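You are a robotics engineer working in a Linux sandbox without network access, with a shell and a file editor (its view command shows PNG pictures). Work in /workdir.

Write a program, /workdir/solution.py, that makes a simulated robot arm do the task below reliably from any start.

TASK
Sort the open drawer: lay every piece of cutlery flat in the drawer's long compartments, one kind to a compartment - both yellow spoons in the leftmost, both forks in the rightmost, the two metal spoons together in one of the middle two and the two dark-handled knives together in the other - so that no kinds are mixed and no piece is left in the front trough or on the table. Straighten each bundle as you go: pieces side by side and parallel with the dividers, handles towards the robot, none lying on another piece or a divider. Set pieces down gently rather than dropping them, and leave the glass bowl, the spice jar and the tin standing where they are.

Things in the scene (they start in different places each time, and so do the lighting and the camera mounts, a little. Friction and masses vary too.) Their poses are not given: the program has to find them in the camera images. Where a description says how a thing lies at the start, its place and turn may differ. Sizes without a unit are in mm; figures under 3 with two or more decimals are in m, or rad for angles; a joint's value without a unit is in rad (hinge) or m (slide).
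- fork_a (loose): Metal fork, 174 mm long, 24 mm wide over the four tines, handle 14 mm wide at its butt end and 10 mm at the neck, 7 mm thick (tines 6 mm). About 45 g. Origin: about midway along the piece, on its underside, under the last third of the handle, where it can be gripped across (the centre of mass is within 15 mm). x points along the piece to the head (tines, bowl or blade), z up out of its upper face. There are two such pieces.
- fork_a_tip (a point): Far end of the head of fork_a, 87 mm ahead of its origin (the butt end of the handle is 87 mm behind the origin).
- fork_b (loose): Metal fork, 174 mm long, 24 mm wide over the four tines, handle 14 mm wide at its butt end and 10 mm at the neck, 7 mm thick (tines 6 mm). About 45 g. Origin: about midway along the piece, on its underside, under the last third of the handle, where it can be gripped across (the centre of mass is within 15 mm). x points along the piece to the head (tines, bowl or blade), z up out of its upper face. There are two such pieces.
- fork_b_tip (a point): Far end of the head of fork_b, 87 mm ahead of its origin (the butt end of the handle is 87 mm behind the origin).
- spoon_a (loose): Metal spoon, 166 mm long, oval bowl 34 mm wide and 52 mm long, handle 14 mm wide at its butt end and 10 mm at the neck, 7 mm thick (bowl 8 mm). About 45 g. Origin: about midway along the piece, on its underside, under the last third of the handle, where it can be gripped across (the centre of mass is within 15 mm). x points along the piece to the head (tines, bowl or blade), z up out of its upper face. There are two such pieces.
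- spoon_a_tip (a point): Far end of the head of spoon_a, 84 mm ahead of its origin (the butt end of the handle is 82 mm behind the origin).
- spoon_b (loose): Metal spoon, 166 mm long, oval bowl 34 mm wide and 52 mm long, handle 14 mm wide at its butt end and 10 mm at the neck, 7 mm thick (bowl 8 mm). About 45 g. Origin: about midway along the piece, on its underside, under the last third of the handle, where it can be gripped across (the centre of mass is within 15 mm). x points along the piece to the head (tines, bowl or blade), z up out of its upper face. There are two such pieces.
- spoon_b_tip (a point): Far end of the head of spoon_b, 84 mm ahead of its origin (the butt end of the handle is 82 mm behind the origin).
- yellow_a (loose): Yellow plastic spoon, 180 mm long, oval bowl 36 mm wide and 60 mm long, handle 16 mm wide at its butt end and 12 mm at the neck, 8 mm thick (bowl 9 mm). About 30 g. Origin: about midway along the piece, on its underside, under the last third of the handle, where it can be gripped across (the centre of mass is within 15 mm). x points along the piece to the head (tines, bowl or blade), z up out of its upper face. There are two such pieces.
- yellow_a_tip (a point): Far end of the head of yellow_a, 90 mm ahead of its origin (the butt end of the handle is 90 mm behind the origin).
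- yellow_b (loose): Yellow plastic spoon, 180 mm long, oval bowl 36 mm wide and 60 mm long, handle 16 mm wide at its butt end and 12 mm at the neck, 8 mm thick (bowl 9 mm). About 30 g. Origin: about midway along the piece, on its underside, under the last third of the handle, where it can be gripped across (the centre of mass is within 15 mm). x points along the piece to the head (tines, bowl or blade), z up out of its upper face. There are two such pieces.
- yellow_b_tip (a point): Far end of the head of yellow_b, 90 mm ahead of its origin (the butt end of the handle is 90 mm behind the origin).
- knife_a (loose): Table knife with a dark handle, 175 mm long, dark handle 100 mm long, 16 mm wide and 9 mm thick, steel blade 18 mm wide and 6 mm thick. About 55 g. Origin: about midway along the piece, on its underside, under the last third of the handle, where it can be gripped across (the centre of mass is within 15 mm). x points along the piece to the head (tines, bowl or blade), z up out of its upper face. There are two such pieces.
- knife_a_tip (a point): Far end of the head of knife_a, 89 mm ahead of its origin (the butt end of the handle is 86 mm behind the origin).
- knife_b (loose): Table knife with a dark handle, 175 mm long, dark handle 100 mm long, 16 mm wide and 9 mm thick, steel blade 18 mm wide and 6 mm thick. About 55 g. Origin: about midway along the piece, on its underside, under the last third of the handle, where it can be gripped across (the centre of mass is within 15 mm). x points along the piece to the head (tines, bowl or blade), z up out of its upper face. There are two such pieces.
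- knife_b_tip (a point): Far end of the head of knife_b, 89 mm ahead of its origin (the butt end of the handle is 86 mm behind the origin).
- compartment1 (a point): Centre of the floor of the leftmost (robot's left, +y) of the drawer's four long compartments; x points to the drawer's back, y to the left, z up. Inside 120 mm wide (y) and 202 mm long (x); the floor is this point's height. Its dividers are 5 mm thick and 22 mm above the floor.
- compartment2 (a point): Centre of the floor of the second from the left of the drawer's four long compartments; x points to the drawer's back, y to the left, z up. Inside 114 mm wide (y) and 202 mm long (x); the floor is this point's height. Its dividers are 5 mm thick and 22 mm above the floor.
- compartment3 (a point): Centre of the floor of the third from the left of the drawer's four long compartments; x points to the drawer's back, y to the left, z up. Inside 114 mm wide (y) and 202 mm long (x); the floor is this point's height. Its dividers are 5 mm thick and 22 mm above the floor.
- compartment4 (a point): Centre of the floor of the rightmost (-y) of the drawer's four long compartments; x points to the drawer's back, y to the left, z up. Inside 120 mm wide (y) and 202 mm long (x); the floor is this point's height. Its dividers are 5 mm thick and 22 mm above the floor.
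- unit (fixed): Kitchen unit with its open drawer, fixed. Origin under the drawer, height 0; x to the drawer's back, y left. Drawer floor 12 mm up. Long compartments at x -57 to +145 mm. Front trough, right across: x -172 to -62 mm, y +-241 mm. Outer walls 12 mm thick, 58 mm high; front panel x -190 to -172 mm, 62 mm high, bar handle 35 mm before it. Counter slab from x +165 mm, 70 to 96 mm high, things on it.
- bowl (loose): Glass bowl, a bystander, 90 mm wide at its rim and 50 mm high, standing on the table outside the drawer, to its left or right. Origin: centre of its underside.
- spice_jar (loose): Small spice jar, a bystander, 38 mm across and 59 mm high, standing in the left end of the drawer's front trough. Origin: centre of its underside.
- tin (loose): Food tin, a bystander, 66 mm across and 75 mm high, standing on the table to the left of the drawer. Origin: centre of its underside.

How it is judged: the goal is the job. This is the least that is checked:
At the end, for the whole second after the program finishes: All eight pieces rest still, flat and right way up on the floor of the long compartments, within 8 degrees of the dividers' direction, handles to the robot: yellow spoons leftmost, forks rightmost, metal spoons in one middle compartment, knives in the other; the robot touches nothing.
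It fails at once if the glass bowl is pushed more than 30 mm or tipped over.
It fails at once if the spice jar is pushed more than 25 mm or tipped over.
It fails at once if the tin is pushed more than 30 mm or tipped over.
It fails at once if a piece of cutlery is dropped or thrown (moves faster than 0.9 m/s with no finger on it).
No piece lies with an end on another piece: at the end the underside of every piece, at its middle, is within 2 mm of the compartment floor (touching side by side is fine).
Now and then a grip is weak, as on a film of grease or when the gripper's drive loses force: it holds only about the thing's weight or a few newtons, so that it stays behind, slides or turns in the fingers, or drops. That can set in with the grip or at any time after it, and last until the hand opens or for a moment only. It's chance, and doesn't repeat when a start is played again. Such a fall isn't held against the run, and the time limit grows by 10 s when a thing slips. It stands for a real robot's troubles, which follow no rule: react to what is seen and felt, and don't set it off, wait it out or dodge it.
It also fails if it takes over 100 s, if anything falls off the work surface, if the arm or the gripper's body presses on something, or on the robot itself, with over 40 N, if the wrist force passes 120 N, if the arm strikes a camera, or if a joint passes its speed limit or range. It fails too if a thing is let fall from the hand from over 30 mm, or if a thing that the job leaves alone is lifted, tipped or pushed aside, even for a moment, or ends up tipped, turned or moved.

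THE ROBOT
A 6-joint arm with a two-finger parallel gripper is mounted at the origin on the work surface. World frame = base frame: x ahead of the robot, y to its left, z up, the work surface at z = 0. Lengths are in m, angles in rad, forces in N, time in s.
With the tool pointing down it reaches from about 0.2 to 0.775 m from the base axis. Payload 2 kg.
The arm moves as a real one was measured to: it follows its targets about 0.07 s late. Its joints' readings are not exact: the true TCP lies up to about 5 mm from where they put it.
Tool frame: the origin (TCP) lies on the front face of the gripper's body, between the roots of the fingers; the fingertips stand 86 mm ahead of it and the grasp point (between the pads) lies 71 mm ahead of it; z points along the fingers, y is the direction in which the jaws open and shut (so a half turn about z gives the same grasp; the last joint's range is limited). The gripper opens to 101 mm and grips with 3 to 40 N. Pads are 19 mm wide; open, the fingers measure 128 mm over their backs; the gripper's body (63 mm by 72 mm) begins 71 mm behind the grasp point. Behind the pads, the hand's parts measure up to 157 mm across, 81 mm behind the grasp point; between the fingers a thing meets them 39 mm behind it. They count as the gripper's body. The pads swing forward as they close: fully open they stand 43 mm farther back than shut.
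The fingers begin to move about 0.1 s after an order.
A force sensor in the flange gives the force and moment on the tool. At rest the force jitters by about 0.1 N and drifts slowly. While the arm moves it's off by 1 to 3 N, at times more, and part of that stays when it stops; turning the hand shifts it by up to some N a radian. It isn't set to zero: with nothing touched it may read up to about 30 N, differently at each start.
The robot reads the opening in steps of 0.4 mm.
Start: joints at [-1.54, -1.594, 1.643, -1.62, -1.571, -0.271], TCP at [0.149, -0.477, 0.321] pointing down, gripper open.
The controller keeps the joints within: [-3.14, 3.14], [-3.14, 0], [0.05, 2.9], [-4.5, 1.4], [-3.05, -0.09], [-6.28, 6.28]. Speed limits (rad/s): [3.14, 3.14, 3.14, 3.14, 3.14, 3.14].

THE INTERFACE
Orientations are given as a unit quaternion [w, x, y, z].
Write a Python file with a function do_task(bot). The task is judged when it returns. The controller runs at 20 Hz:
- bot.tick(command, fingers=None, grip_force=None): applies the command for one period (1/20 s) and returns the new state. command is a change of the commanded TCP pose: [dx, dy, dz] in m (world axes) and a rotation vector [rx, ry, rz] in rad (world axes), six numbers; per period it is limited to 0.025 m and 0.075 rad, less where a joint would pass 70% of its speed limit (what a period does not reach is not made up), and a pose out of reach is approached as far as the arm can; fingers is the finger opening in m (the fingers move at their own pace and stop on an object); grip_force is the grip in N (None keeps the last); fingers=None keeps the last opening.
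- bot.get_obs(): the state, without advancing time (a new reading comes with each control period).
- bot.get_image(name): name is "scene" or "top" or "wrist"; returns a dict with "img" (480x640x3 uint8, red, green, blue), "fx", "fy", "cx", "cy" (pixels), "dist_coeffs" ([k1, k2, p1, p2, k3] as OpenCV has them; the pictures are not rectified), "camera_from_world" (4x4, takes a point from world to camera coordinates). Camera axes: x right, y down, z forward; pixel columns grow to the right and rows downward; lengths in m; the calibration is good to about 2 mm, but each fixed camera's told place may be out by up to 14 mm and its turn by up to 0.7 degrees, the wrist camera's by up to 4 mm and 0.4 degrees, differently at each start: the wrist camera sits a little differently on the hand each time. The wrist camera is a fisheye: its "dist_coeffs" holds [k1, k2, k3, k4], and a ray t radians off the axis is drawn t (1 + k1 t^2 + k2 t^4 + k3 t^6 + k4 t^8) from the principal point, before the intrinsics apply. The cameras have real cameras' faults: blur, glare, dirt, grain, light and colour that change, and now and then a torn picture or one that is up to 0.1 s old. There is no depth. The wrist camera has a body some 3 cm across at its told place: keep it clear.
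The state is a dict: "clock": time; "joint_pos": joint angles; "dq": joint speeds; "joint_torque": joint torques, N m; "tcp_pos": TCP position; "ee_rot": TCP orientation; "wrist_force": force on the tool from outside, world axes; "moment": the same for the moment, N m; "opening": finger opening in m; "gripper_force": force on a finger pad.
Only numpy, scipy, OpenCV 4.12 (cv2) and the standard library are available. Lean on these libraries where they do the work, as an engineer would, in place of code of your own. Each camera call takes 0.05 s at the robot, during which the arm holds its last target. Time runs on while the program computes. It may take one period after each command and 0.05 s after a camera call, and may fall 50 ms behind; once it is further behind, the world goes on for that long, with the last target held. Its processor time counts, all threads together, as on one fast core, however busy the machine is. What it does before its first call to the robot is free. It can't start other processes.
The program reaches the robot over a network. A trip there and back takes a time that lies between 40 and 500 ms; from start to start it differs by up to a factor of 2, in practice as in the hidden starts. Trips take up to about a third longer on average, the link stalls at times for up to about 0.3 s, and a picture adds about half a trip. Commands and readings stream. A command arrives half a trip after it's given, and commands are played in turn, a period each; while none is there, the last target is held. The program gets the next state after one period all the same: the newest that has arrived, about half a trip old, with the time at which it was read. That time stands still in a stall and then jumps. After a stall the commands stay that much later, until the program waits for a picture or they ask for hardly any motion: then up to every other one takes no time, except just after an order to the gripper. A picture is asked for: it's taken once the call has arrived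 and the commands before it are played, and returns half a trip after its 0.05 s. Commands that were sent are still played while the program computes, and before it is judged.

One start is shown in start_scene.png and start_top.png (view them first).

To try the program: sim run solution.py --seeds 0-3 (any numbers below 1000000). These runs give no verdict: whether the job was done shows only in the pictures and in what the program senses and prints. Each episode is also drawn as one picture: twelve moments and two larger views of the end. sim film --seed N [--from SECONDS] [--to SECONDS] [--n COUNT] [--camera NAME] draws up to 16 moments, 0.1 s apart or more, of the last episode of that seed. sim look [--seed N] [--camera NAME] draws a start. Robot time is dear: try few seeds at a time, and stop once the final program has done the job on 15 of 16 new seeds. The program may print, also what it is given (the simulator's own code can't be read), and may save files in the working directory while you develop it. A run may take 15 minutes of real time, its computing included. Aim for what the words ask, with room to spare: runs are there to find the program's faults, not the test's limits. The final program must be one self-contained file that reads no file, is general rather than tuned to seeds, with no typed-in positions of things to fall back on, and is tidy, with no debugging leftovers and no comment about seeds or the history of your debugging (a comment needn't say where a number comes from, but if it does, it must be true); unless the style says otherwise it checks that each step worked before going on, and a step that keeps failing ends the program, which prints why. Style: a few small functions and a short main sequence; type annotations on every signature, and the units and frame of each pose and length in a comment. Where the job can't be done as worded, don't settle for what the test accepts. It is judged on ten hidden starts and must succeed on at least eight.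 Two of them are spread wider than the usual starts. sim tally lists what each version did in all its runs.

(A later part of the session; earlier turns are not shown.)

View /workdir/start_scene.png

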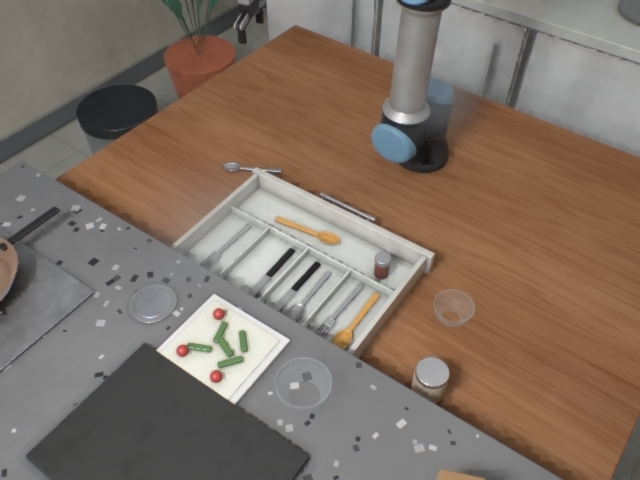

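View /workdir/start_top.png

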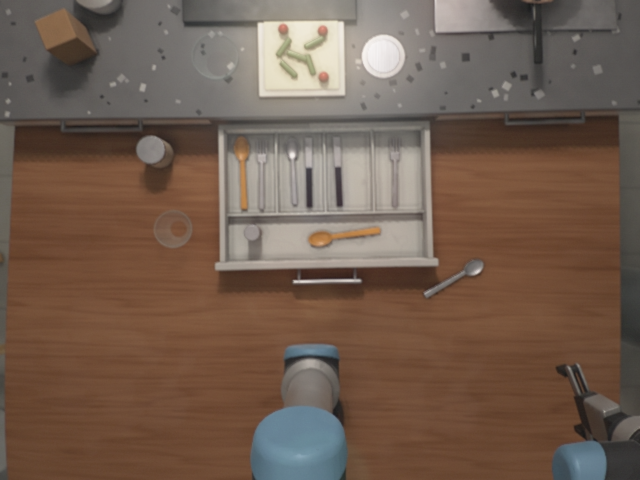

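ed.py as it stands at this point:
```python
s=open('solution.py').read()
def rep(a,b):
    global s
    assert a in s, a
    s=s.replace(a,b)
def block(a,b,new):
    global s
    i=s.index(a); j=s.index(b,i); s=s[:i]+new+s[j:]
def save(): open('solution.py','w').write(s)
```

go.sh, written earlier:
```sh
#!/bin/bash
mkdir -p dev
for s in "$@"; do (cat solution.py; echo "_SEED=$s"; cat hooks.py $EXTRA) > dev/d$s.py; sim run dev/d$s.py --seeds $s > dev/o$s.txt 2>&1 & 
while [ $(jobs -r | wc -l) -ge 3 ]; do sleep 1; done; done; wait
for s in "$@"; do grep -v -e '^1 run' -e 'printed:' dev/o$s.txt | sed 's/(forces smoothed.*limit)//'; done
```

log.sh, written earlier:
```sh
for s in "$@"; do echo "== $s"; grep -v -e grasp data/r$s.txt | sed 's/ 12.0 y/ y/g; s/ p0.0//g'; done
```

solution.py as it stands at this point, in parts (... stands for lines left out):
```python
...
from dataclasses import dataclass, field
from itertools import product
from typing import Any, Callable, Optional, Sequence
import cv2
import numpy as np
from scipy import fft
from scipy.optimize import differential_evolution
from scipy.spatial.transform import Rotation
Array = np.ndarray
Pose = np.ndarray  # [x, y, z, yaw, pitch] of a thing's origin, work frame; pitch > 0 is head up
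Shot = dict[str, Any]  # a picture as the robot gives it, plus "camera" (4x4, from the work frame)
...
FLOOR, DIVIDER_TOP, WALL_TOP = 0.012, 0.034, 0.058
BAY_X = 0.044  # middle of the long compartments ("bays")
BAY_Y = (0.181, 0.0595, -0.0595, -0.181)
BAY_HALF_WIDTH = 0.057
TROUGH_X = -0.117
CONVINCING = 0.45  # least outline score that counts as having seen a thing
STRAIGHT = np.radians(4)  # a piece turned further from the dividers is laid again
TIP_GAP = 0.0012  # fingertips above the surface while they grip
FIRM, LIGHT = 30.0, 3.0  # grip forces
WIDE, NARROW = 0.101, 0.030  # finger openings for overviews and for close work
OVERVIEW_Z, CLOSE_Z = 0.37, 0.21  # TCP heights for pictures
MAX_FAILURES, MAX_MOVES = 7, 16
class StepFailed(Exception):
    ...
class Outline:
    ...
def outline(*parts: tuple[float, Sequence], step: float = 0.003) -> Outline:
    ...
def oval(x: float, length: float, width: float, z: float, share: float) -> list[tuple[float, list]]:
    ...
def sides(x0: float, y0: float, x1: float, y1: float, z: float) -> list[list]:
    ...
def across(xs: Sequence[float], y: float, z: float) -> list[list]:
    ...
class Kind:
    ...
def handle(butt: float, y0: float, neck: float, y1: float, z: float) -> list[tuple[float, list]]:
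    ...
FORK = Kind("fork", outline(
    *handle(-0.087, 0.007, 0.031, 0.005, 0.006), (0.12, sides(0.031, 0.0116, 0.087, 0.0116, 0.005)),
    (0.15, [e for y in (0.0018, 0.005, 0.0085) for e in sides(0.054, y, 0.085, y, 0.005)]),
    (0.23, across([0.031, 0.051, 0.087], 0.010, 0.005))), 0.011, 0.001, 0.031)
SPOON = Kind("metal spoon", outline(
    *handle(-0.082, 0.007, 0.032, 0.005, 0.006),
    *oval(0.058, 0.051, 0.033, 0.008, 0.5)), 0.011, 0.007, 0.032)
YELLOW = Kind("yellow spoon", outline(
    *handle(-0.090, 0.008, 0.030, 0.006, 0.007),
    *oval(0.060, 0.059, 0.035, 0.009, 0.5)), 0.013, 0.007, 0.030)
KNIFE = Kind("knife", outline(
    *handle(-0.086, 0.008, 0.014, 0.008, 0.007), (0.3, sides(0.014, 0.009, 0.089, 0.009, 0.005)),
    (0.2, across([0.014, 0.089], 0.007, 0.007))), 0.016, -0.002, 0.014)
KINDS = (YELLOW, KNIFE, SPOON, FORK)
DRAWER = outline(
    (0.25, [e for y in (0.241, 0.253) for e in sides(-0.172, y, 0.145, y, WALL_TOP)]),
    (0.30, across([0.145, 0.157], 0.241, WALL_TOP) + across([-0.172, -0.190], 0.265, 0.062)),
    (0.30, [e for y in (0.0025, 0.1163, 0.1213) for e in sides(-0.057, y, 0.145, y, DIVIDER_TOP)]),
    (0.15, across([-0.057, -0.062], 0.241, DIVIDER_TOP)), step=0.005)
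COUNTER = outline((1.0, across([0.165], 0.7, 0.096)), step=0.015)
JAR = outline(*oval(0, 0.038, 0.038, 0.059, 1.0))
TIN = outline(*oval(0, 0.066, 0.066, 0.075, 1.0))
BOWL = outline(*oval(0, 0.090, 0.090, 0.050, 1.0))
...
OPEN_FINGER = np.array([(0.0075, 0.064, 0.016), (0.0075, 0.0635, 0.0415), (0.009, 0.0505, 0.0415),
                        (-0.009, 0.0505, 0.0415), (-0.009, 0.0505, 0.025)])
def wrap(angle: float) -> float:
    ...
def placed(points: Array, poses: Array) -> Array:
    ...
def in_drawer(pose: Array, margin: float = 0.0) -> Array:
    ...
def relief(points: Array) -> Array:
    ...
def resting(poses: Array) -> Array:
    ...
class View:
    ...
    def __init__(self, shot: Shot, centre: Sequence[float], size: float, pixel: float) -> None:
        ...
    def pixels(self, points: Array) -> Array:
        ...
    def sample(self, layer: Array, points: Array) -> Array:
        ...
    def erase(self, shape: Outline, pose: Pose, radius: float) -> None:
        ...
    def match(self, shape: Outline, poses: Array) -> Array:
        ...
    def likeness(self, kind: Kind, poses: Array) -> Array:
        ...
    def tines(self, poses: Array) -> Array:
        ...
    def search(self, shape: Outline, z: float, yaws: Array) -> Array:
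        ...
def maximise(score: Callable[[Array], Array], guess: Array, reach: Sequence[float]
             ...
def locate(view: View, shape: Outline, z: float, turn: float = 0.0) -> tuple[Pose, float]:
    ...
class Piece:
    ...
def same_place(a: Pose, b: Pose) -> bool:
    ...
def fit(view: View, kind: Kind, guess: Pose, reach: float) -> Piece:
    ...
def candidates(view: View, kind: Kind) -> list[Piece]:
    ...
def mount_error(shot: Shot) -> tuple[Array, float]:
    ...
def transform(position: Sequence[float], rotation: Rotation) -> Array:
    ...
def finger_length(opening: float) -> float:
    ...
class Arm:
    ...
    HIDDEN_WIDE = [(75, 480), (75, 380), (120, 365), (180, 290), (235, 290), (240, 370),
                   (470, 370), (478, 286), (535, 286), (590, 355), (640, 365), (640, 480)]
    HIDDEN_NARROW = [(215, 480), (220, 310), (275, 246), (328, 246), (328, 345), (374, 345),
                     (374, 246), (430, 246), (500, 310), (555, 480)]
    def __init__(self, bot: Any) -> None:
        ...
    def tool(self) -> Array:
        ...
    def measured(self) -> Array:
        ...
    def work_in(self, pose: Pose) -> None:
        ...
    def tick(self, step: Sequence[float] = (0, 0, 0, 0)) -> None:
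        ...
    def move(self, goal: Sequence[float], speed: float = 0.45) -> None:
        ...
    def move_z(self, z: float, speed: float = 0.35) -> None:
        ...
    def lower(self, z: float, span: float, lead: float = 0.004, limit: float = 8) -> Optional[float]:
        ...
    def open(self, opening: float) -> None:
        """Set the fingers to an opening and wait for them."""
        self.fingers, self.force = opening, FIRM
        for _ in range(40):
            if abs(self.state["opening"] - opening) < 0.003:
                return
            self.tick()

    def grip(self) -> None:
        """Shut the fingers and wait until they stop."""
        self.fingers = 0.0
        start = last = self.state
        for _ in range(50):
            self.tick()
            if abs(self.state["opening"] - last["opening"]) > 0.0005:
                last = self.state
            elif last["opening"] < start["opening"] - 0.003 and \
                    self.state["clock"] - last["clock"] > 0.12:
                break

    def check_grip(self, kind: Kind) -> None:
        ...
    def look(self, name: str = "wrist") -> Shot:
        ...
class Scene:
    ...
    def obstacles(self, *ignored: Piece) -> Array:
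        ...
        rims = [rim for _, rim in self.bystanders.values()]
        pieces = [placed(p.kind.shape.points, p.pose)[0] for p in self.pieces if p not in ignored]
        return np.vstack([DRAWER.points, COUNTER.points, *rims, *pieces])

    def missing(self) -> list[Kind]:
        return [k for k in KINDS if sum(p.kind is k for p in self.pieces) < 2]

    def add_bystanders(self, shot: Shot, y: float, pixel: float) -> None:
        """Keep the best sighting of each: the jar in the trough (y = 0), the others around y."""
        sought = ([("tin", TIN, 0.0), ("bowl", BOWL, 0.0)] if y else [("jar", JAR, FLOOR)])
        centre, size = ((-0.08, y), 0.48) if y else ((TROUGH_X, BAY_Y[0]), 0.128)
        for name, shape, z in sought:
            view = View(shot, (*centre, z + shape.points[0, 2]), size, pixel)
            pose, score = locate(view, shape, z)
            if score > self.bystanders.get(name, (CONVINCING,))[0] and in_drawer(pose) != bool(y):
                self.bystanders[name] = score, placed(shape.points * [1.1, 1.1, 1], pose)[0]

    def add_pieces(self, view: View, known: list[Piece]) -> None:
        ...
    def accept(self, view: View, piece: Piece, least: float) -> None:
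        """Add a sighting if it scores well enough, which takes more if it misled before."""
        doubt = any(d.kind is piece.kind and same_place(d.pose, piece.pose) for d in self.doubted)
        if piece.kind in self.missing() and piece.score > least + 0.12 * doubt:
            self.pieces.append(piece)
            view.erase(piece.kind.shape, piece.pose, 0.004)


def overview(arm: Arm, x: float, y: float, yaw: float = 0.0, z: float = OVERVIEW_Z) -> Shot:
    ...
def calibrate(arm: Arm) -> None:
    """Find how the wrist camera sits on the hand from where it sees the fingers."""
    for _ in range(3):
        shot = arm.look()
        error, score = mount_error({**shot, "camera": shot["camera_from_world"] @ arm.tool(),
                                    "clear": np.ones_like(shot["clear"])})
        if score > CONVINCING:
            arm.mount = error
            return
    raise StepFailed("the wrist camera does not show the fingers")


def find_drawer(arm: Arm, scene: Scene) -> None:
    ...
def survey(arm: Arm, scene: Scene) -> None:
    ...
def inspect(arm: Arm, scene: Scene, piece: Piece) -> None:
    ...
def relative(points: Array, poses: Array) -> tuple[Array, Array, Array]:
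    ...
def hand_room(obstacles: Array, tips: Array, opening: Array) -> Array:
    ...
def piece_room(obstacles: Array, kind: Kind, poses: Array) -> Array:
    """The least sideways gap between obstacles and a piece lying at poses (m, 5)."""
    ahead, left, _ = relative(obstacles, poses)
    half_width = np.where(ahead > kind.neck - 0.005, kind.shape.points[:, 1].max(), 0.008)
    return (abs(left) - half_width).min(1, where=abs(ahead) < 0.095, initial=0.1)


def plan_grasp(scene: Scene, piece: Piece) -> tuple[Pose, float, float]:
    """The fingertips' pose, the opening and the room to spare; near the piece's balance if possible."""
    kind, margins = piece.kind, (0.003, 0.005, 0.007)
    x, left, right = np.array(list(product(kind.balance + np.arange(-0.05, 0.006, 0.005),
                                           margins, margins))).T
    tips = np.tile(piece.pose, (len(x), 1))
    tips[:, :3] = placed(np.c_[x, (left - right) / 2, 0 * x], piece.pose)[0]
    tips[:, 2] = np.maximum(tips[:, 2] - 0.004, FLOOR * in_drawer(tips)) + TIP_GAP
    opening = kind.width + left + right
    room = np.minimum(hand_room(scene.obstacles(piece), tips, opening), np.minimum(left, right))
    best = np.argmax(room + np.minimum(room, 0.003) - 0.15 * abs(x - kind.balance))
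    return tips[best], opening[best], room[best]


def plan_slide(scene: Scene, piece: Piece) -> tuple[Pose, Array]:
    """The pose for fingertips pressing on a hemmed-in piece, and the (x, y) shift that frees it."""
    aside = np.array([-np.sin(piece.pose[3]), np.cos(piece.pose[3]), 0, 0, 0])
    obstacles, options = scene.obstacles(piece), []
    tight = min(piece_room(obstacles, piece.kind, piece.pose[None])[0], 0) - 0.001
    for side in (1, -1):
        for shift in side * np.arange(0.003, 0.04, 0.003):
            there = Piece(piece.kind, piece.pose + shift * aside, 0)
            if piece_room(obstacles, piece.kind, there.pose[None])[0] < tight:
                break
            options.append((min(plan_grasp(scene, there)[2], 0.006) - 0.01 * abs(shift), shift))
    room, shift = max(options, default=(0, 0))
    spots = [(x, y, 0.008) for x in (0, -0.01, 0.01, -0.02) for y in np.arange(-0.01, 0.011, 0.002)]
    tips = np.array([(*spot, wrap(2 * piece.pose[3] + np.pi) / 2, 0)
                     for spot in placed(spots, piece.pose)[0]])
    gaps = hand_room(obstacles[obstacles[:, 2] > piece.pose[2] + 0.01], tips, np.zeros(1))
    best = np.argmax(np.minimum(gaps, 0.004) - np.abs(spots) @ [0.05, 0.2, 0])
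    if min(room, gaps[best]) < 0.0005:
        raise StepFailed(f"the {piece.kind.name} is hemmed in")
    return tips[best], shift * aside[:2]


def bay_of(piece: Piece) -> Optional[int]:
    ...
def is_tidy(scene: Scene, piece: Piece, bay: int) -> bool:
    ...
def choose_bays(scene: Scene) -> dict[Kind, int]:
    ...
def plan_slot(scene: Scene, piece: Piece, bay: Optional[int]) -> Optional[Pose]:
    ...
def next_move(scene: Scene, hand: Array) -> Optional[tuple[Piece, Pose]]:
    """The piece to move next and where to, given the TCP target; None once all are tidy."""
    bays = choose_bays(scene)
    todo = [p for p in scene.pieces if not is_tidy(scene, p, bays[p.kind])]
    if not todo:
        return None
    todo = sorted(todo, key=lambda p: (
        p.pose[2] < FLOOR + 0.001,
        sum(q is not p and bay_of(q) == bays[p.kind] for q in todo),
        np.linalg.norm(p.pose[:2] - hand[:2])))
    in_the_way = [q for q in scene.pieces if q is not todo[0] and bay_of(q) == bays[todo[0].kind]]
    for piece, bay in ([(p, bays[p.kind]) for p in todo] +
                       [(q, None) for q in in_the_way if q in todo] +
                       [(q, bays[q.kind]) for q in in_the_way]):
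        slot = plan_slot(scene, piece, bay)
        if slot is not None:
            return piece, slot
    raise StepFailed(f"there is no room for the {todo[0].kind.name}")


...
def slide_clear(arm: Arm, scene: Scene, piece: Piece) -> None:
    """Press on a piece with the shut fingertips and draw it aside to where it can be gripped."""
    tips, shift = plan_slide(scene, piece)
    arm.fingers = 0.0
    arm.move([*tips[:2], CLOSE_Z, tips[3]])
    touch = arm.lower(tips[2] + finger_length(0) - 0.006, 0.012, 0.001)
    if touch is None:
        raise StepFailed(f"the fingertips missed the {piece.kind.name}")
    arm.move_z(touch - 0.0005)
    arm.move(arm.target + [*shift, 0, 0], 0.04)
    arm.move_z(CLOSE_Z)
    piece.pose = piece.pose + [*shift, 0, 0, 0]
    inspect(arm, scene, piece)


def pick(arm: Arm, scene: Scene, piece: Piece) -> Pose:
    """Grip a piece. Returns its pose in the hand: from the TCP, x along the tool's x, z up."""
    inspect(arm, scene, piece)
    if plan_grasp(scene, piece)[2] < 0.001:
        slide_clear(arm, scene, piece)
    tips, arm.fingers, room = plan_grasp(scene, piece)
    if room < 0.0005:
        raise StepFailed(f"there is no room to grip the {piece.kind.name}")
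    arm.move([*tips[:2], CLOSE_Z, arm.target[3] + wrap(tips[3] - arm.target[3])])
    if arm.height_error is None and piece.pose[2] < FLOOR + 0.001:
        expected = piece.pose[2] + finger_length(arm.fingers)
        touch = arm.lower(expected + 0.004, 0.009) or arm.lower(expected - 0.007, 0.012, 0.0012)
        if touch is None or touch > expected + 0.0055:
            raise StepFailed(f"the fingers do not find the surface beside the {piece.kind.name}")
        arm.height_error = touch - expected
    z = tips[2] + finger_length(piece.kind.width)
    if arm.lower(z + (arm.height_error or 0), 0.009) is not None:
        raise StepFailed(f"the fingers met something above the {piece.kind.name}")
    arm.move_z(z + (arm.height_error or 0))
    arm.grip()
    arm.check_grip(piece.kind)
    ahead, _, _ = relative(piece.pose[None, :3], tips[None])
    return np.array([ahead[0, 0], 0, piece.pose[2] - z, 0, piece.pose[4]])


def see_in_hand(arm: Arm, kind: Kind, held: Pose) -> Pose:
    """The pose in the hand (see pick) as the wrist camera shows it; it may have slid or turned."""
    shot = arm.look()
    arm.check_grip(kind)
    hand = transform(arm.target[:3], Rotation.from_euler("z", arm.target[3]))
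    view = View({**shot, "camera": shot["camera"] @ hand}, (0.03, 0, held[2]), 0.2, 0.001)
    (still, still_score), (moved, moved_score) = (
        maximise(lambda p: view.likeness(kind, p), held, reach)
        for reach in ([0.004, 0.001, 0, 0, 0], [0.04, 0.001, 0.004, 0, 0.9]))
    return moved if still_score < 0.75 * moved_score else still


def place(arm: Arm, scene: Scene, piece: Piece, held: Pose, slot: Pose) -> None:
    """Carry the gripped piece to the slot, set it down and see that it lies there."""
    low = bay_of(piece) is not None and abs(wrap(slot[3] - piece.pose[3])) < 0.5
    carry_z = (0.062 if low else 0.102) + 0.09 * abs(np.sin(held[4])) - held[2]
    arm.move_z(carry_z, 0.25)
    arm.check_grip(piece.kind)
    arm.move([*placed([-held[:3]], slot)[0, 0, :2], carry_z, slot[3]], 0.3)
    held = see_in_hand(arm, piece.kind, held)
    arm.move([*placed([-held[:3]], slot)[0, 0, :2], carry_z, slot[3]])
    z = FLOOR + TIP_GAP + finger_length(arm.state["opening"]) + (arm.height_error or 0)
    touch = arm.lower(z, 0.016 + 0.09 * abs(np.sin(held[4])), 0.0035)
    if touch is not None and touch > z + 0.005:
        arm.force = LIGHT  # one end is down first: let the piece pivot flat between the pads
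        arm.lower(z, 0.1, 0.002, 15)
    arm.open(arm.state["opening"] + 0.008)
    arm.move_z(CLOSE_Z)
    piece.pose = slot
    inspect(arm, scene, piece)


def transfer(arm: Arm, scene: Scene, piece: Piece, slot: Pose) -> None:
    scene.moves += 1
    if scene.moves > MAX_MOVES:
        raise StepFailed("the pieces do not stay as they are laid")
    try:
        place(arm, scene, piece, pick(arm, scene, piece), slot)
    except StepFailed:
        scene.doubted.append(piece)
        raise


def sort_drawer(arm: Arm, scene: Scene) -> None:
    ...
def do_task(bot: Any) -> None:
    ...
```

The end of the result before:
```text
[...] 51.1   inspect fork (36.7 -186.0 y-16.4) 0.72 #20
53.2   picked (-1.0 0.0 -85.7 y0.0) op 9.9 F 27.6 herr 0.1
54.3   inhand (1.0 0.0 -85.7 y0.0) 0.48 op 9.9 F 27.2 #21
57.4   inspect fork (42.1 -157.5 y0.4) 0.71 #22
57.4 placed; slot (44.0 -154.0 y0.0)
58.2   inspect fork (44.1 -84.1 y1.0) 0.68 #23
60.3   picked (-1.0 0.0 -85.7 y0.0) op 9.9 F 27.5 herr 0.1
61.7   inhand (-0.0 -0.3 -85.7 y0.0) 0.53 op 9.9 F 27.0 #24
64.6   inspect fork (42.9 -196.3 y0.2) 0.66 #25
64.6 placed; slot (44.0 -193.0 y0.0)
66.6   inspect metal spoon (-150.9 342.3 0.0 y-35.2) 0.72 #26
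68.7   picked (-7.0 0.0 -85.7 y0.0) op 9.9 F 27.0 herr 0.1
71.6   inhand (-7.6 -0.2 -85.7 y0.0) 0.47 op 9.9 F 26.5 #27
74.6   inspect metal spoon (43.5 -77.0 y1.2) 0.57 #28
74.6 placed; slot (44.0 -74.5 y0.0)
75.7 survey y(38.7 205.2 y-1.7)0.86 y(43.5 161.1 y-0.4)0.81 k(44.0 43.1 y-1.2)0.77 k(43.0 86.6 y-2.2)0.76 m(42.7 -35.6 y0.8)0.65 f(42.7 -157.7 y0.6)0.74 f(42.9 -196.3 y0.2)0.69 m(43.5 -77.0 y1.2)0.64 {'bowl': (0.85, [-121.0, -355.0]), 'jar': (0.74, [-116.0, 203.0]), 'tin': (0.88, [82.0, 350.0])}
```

```bash
cd /workdir; python3 - <<'E'
from ed import *
rep("def plan_grasp(scene: Scene, piece: Piece)","def plan_grasp(obstacles: Array, piece: Piece)")
rep("hand_room(scene.obstacles(piece), tips, opening)","hand_room(obstacles, tips, opening)")
rep("plan_grasp(scene, there)","plan_grasp(obstacles, there)")
rep("def plan_slide(scene: Scene, piece","def plan_slide(obstacles: Array, piece")
rep("    obstacles, options = scene.obstacles(piece), []\n","    options = []\n")
rep("plan_slide(scene, piece)","plan_slide(scene.obstacles(piece), piece)")
rep("plan_grasp(scene, piece)","plan_grasp(scene.obstacles(piece), piece)")
block("    def grip(self)","    def look(",'''    def grip(self) -> bool:
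        """Shut the fingers, wait until they stop, and tell whether they hold something firmly."""
        self.fingers = 0.0
        start = last = self.state
        for _ in range(50):
            self.tick()
            if abs(self.state["opening"] - last["opening"]) > 0.0005:
                last = self.state
            elif (last["opening"] < start["opening"] - 0.002
                  and self.state["clock"] - last["clock"] > 0.12):
                break
        return self.holding() and self.state["gripper_force"] > FIRM / 3

    def holding(self) -> bool:
        return self.state["opening"] > 0.003

''')
block("def pick(","def see_in_hand",'''def feel_height(arm: Arm, surface: float) -> None:
    """Touch the surface (its z, work frame) under the fingertips to learn the arm's height error."""
    expected = surface + finger_length(arm.fingers)
    touch = arm.lower(expected + 0.004, 0.009) or arm.lower(expected - 0.007, 0.012, 0.0012)
    if touch is None or touch > expected + 0.0055:
        raise StepFailed("the fingertips do not find the surface where it should be")
    arm.height_error = touch - expected


def pick(arm: Arm, scene: Scene, piece: Piece) -> Pose:
    """Grip a piece. Returns its pose in the hand: from the TCP, x along the tool's x, z up."""
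    inspect(arm, scene, piece)
    if plan_grasp(scene.obstacles(piece), piece)[2] < 0.0015:
        slide_clear(arm, scene, piece)
    tips, opening, room = plan_grasp(scene.obstacles(piece), piece)
    if room < 0.0015:
        raise StepFailed(f"there is no room to grip the {piece.kind.name}")
    arm.fingers = opening
    arm.move([*tips[:2], CLOSE_Z, arm.target[3] + wrap(tips[3] - arm.target[3])])
    if arm.height_error is None and piece.pose[2] < FLOOR + 0.001:
        feel_height(arm, piece.pose[2])
    z = tips[2] + finger_length(piece.kind.width)
    if arm.lower(z + (arm.height_error or 0), 0.009 if room > 0.004 else 0.022) is not None:
        raise StepFailed(f"the fingers met something above the {piece.kind.name}")
    for _ in range(3):
        if arm.grip():
            ahead, _, _ = relative(piece.pose[None, :3], tips[None])
            return np.array([ahead[0, 0], 0, piece.pose[2] - z, 0, piece.pose[4]])
        arm.open(opening)
    raise StepFailed(f"the fingers get no firm hold of the {piece.kind.name}")


def lift(arm: Arm, piece: Piece, held: Pose, slot: Pose) -> bool:
    """Raise the piece over what lies on its way, and tell whether it came along."""
    only_dividers = bay_of(piece) is not None and abs(wrap(slot[3] - piece.pose[3])) < 0.5
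    arm.move_z((0.062 if only_dividers else 0.102) + 0.09 * abs(np.sin(held[4])) - held[2], 0.25)
    for _ in range(15):
        if arm.measured()[2] < arm.target[2] - 0.015:
            arm.tick()
    return arm.holding()


''')
rep("    arm.check_grip(kind)\n","""    if not arm.holding():
        raise StepFailed(f"the {kind.name} slipped from the fingers")
""")
block("    low = bay_of(piece)","    arm.move([*placed([-held","    carry_z = arm.target[2]\n")
rep("        place(arm, scene, piece, pick(arm, scene, piece), slot)\n","""        for _ in range(3):
            held = pick(arm, scene, piece)
            if lift(arm, piece, held, slot):
                return place(arm, scene, piece, held, slot)
            print(f"The {piece.kind.name} stayed behind.")
        raise StepFailed(f"the {piece.kind.name} cannot be lifted")
""")
rep("""        doubt = any(d.kind is piece.kind and same_place(d.pose, piece.pose) for d in self.doubted)
""","")
rep("least + 0.12 * doubt:","least + 0.06 * self.doubts(piece):")
rep("    def add_bystanders(","""    def doubts(self, piece: Piece) -> int:
        return sum(d.kind is piece.kind and same_place(d.pose, piece.pose) for d in self.doubted)

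    def add_bystanders(""")
rep("        p.pose[2] < FLOOR + 0.001,\n","        scene.doubts(p) > 1,\n        p.pose[2] < FLOOR + 0.001,\n")
save()
E
cat > awk2.py <<'E'
# force drops in mid-carry on two of the moves
_rng=np.random.default_rng(_SEED); _mv=Arm.move; _tk=Arm.tick; _N=[0,-1]
def _move(s,goal,speed=.45):
    if speed==.3:
        n=np.linalg.norm((goal-s.target)[:2])/.015
        if n>5:
            _N[0]+=1
            if _N[0] in (1,4): _N[1]=int(_rng.uniform(0,1)*n)+1
    _mv(s,goal,speed)
def _tick(s,*a):
    _N[1]-=1
    if _N[1]==0: s.fingers=.021; _say('DROP'); _N.append(1)
    if _N[1]==-5 and len(_N)>2: s.fingers=0.; _N.pop()
    _tk(s,*a)
Arm.move=_move; Arm.tick=_tick
E
EXTRA=awk1.py ./go.sh 3 & EXTRA=awk2.py ./go.sh 12 13 14; wait; bash log.sh 3 12 13 14 | sed 's/{.*//' | grep -v -e placed -e picked
```

```text
seed 3: ran (72.71 s, 4.45 s of it while the program computed)
  peaks : {'wrist_N': 22.32, 'joint_speed': 0.56}
    The drawer is sorted.
seed 3 drawn, picture: /workdir/pics/film_24_3.png
seed 12: ran (62.6 s, 5.08 s of it while the program computed)
  peaks : {'wrist_N': 19.28, 'joint_speed': 0.6}
    At 22 s: the fork slipped from the fingers.
    At 48 s: the knife slipped from the fingers.
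    The drawer is sorted.
seed 12 drawn, picture: /workdir/pics/film_22_12.png
seed 13: ran (77.24 s, 5.33 s of it while the program computed)
  peaks : {'wrist_N': 20.26, 'joint_speed': 0.59}
    At 24 s: the knife slipped from the fingers.
    At 62 s: the yellow spoon slipped from the fingers.
    The drawer is sorted.
seed 13 drawn, picture: /workdir/pics/film_23_13.png
seed 14: ran (82.41 s, 21.12 s of it while the program computed)
  peaks : {'wrist_N': 20.08, 'joint_speed': 0.42}
    At 13 s: the metal spoon slipped from the fingers.
    At 25 s: cannot find every fork.
    At 36 s: cannot find every fork.
    At 47 s: cannot find every fork.
    At 58 s: cannot find every fork.
    At 69 s: cannot find every fork.
    At 81 s: cannot find every fork.
    Stopped: too many steps failed.
seed 14 drawn, picture: /workdir/pics/film_21_14.png
== 3
8.8 survey y(45.4 197.5 y-0.8)0.84 y(-122.3 -2.2 y82.9)0.81 k(41.9 82.8 y-0.9)0.83 k(37.9 158.6 y2.2)0.82 m(40.1 -37.3 y3.3)0.72 f(45.8 37.3 y-1.5)0.69 f(37.2 -180.2 y-12.1)0.64 m(-143.1 -374.7 0.0 y-58.6)0.81 
11.1   inspect knife (37.4 158.4 y1.9) 0.75 #6
13.8 contact 7.1 above goal
17.7 AWKWARD
21.0 survey y(46.0 197.0 y-0.2)0.84 y(-122.5 -2.2 y82.8)0.80 k(41.9 82.8 y-0.9)0.83 m(40.1 -37.4 y3.4)0.71 f(45.8 37.3 y-1.5)0.68 f(37.3 -179.9 y-11.4)0.63 k(43.2 -98.8 y-1.3)0.76 m(-142.9 -374.9 0.0 y-58.5)0.80 
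22.5   inspect fork (39.3 -178.4 y-12.7) 0.65 #9
25.7   inhand (-1.2 0.4 -85.7 y0.0) 0.56 op 9.9 F 27.0 #10
28.6   inspect fork (44.1 -156.5 y-0.3) 0.61 #11
29.8   inspect fork (46.3 37.5 y-1.4) 0.55 #12
33.7   inhand (-0.9 0.3 -85.7 y0.0) 0.54 op 10.2 F 22.4 #13
36.7   inspect fork (43.8 -191.2 y0.0) 0.54 #14
37.7   inspect knife (45.0 -98.8 y-1.4) 0.72 #15
41.4 contact 7.0 above goal
44.5   inspect knife (45.4 -81.3 y-1.5) 0.68 #16
48.1   inhand (2.8 0.7 -85.2 y0.0) 0.59 op 14.1 F 27.2 #17
51.0   inspect knife (43.0 41.4 y-0.0) 0.75 #18
52.7   inspect yellow spoon (-122.1 -4.6 y82.2) 0.87 #19
57.0   inhand (-5.7 0.1 -85.5 y0.0) 0.54 op 12.0 F 26.2 #20
60.2   inspect yellow spoon (43.3 154.8 y-0.4) 0.77 #21
62.1   inspect metal spoon (-141.0 -374.8 0.0 y-58.3) 0.81 #22
66.7   inhand (-6.6 0.4 -85.7 y0.0) 0.49 op 9.9 F 26.5 #23
69.9   inspect metal spoon (43.3 -73.0 y-0.9) 0.56 #24
71.0 survey y(46.1 197.0 y-0.2)0.82 y(43.3 154.8 y-0.4)0.85 k(42.0 82.7 y-0.9)0.82 m(41.0 -35.0 y1.6)0.70 f(43.8 -191.2 y0.0)0.67 f(43.1 -156.0 y-0.8)0.68 k(43.0 41.4 y-0.0)0.80 m(43.3 -73.0 y-0.9)0.72 
== 12
8.6 survey y(-116.2 -83.0 y83.8)0.84 y(47.6 203.6 y1.0)0.83 k(44.9 158.5 y2.2)0.83 k(42.8 -32.9 y-2.1)0.76 m(39.0 80.0 y0.4)0.67 f(40.6 -184.0 y-14.6)0.66 f(38.2 42.8 y1.7)0.63 m(-198.2 -348.3 0.0 y-8.5)0.82 
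10.2   inspect fork (42.1 -184.0 y-14.1) 0.62 #6
12.7 contact 7.1 above goal
14.5   inhand (-0.0 1.0 -85.7 y0.0) 0.49 op 10.2 F 26.0 #7
17.4   inspect fork (42.6 -155.4 y0.2) 0.57 #8
18.6   inspect fork (38.4 39.3 y2.5) 0.53 #9
21.1 DROP
22.3 FAIL the fork slipped from the fingers -0.0
26.4 survey y(-116.2 -82.9 y83.9)0.85 y(47.4 204.2 y0.7)0.83 k(44.9 158.6 y2.1)0.82 k(43.0 -34.5 y-1.8)0.76 m(39.1 80.2 y0.7)0.67 f(42.6 -155.4 y0.2)0.60 f(37.0 -81.1 y-0.2)0.56 m(-198.2 -348.3 0.0 y-8.5)0.82 
27.8   inspect metal spoon (-197.2 -349.6 0.0 y-9.2) 0.81 #13
32.8   inhand (-6.0 -0.1 -85.7 y0.0) 0.40 op 9.9 F 26.2 #14
35.9   inspect metal spoon (43.3 41.1 y1.0) 0.56 #15
36.9   inspect fork (38.0 -80.6 y0.5) 0.50 #16
40.3   inhand (-0.9 1.0 -85.7 y0.0) 0.43 op 9.9 F 26.8 #17
43.1   inspect fork (44.1 -187.4 y1.1) 0.56 #18
44.7   inspect knife (44.0 158.6 y1.9) 0.70 #19
47.7 DROP
48.5 FAIL the knife slipped from the fingers -0.0
49.9 survey y(-115.8 -83.1 y84.7)0.75 y(47.1 203.6 y0.9)0.81 k(43.1 -34.6 y-1.7)0.77 m(39.2 80.0 y0.9)0.65 f(42.7 -152.0 y-0.0)0.62 f(44.1 -187.4 y1.1)0.60 m(43.3 41.1 y1.0)0.67 k(45.0 -65.6 y-0.7)0.78 
52.2   inspect yellow spoon (-115.4 -84.6 y83.8) 0.81 #22
56.5   inhand (-6.6 -0.6 -85.5 y0.0) 0.52 op 12.0 F 26.2 #23
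59.6   inspect yellow spoon (43.6 163.7 y0.1) 0.74 #24
60.8 survey y(43.6 163.7 y0.1)0.85 y(46.9 203.6 y0.7)0.79 k(43.1 -34.6 y-1.7)0.77 m(39.2 80.0 y0.9)0.65 f(42.7 -152.0 y-0.0)0.61 f(44.1 -187.4 y1.1)0.58 m(43.3 41.1 y1.0)0.66 k(45.0 -65.7 y-0.7)0.78 
== 13
9.3 survey y(47.5 204.2 y1.8)0.79 y(-113.2 -109.0 y90.9)0.70 k(45.0 40.3 y0.7)0.80 k(43.0 -39.2 y-0.1)0.80 m(38.6 81.5 y-1.2)0.69 f(36.7 -167.8 y-18.0)0.72 f(39.8 157.1 y0.3)0.51 m(-119.8 -360.0 0.0 y-3.8)0.81 
11.0   inspect fork (37.1 -168.7 y-18.3) 0.64 #6
13.8 contact 7.1 above goal
15.8   inhand (-1.9 -0.3 -85.7 y0.0) 0.51 op 10.2 F 25.9 #7
19.1   inspect fork (43.8 -153.7 y-0.3) 0.72 #8
20.2   inspect knife (45.0 41.6 y0.5) 0.78 #9
23.4 DROP
24.4 FAIL the knife slipped from the fingers -0.0
28.4 survey y(47.5 204.3 y1.7)0.79 y(-112.1 -107.4 y91.7)0.72 k(42.9 -39.2 y-0.1)0.81 m(38.0 82.9 y-1.6)0.69 f(43.8 -153.7 y-0.3)0.70 f(39.8 157.4 y0.2)0.52 k(46.0 -75.7 y5.7)0.81 m(-119.8 -360.0 0.0 y-3.7)0.81 
29.8   inspect metal spoon (-120.4 -359.5 0.0 y-3.7) 0.81 #13
34.8   inhand (-6.9 0.2 -85.7 y0.0) 0.43 op 9.9 F 26.3 #14
38.2   inspect metal spoon (44.4 38.0 y-1.1) 0.59 #15
39.3   inspect fork (38.9 156.4 y-0.2) 0.62 #16
43.9   inhand (0.1 -0.1 -85.7 y0.0) 0.43 op 9.9 F 27.2 #17
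47.0   inspect fork (43.0 -188.5 y0.2) 0.59 #18
48.1   inspect knife (46.1 -74.5 y5.7) 0.73 #19
51.9   inhand (1.9 -0.2 -85.2 y0.0) 0.42 op 14.1 F 27.3 #20
55.1   inspect knife (44.0 -80.8 y0.2) 0.71 #21
57.0   inspect yellow spoon (-112.8 -107.1 y91.2) 0.89 #22
60.7 DROP
61.8 FAIL the yellow spoon slipped from the fingers -0.0
63.2 survey y(46.3 205.6 y1.7)0.80 k(43.0 -38.4 y0.1)0.79 m(38.2 83.0 y-1.7)0.67 f(43.7 -153.8 y-0.2)0.73 f(43.0 -188.5 y0.2)0.66 k(44.0 -80.8 y0.2)0.82 m(44.4 38.0 y-1.1)0.66 y(-4.9 157.7 24.7 y17.0 p-9.2)0.52 
65.1   inspect yellow spoon (-6.7 161.3 24.7 y19.2 p-9.2) 0.56 #25
68.6   inhand (-3.0 -0.6 -84.4 y0.0 p-19.5) 0.53 op 12.4 F 26.9 #26
74.2   inspect yellow spoon (46.6 166.3 y0.1) 0.61 #27
75.5 survey y(46.2 208.1 y2.1)0.82 k(43.0 -38.4 y0.1)0.80 m(38.2 83.0 y-1.7)0.66 f(43.7 -153.8 y-0.2)0.71 f(43.0 -188.5 y0.2)0.69 k(44.0 -80.8 y0.2)0.82 m(44.4 38.0 y-1.1)0.66 y(46.6 166.3 y0.1)0.62 
== 14
6.0 survey y(-121.3 -123.7 y95.6)0.83 y(43.0 201.6 y-2.7)0.80 k(43.9 83.6 y-1.6)0.80 k(42.0 157.4 y1.8)0.75 m(39.5 -33.9 y-0.4)0.68 f(44.2 -177.2 y8.3)0.71 f(43.9 32.6 y-0.8)0.71 m(-97.4 386.9 0.0 y44.2)0.76 
7.5   inspect metal spoon (-98.0 385.4 0.0 y43.6) 0.77 #5
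10.0 contact 7.1 above goal
12.5 DROP
13.4 FAIL the metal spoon slipped from the fingers -0.0
24.5 FAIL cannot find every fork 0.100958
35.7 FAIL cannot find every fork 0.100958
46.8 FAIL cannot find every fork 0.100958
58.0 FAIL cannot find every fork 0.100958
69.1 FAIL cannot find every fork 0.100958
80.6 FAIL cannot find every fork 0.100958
```

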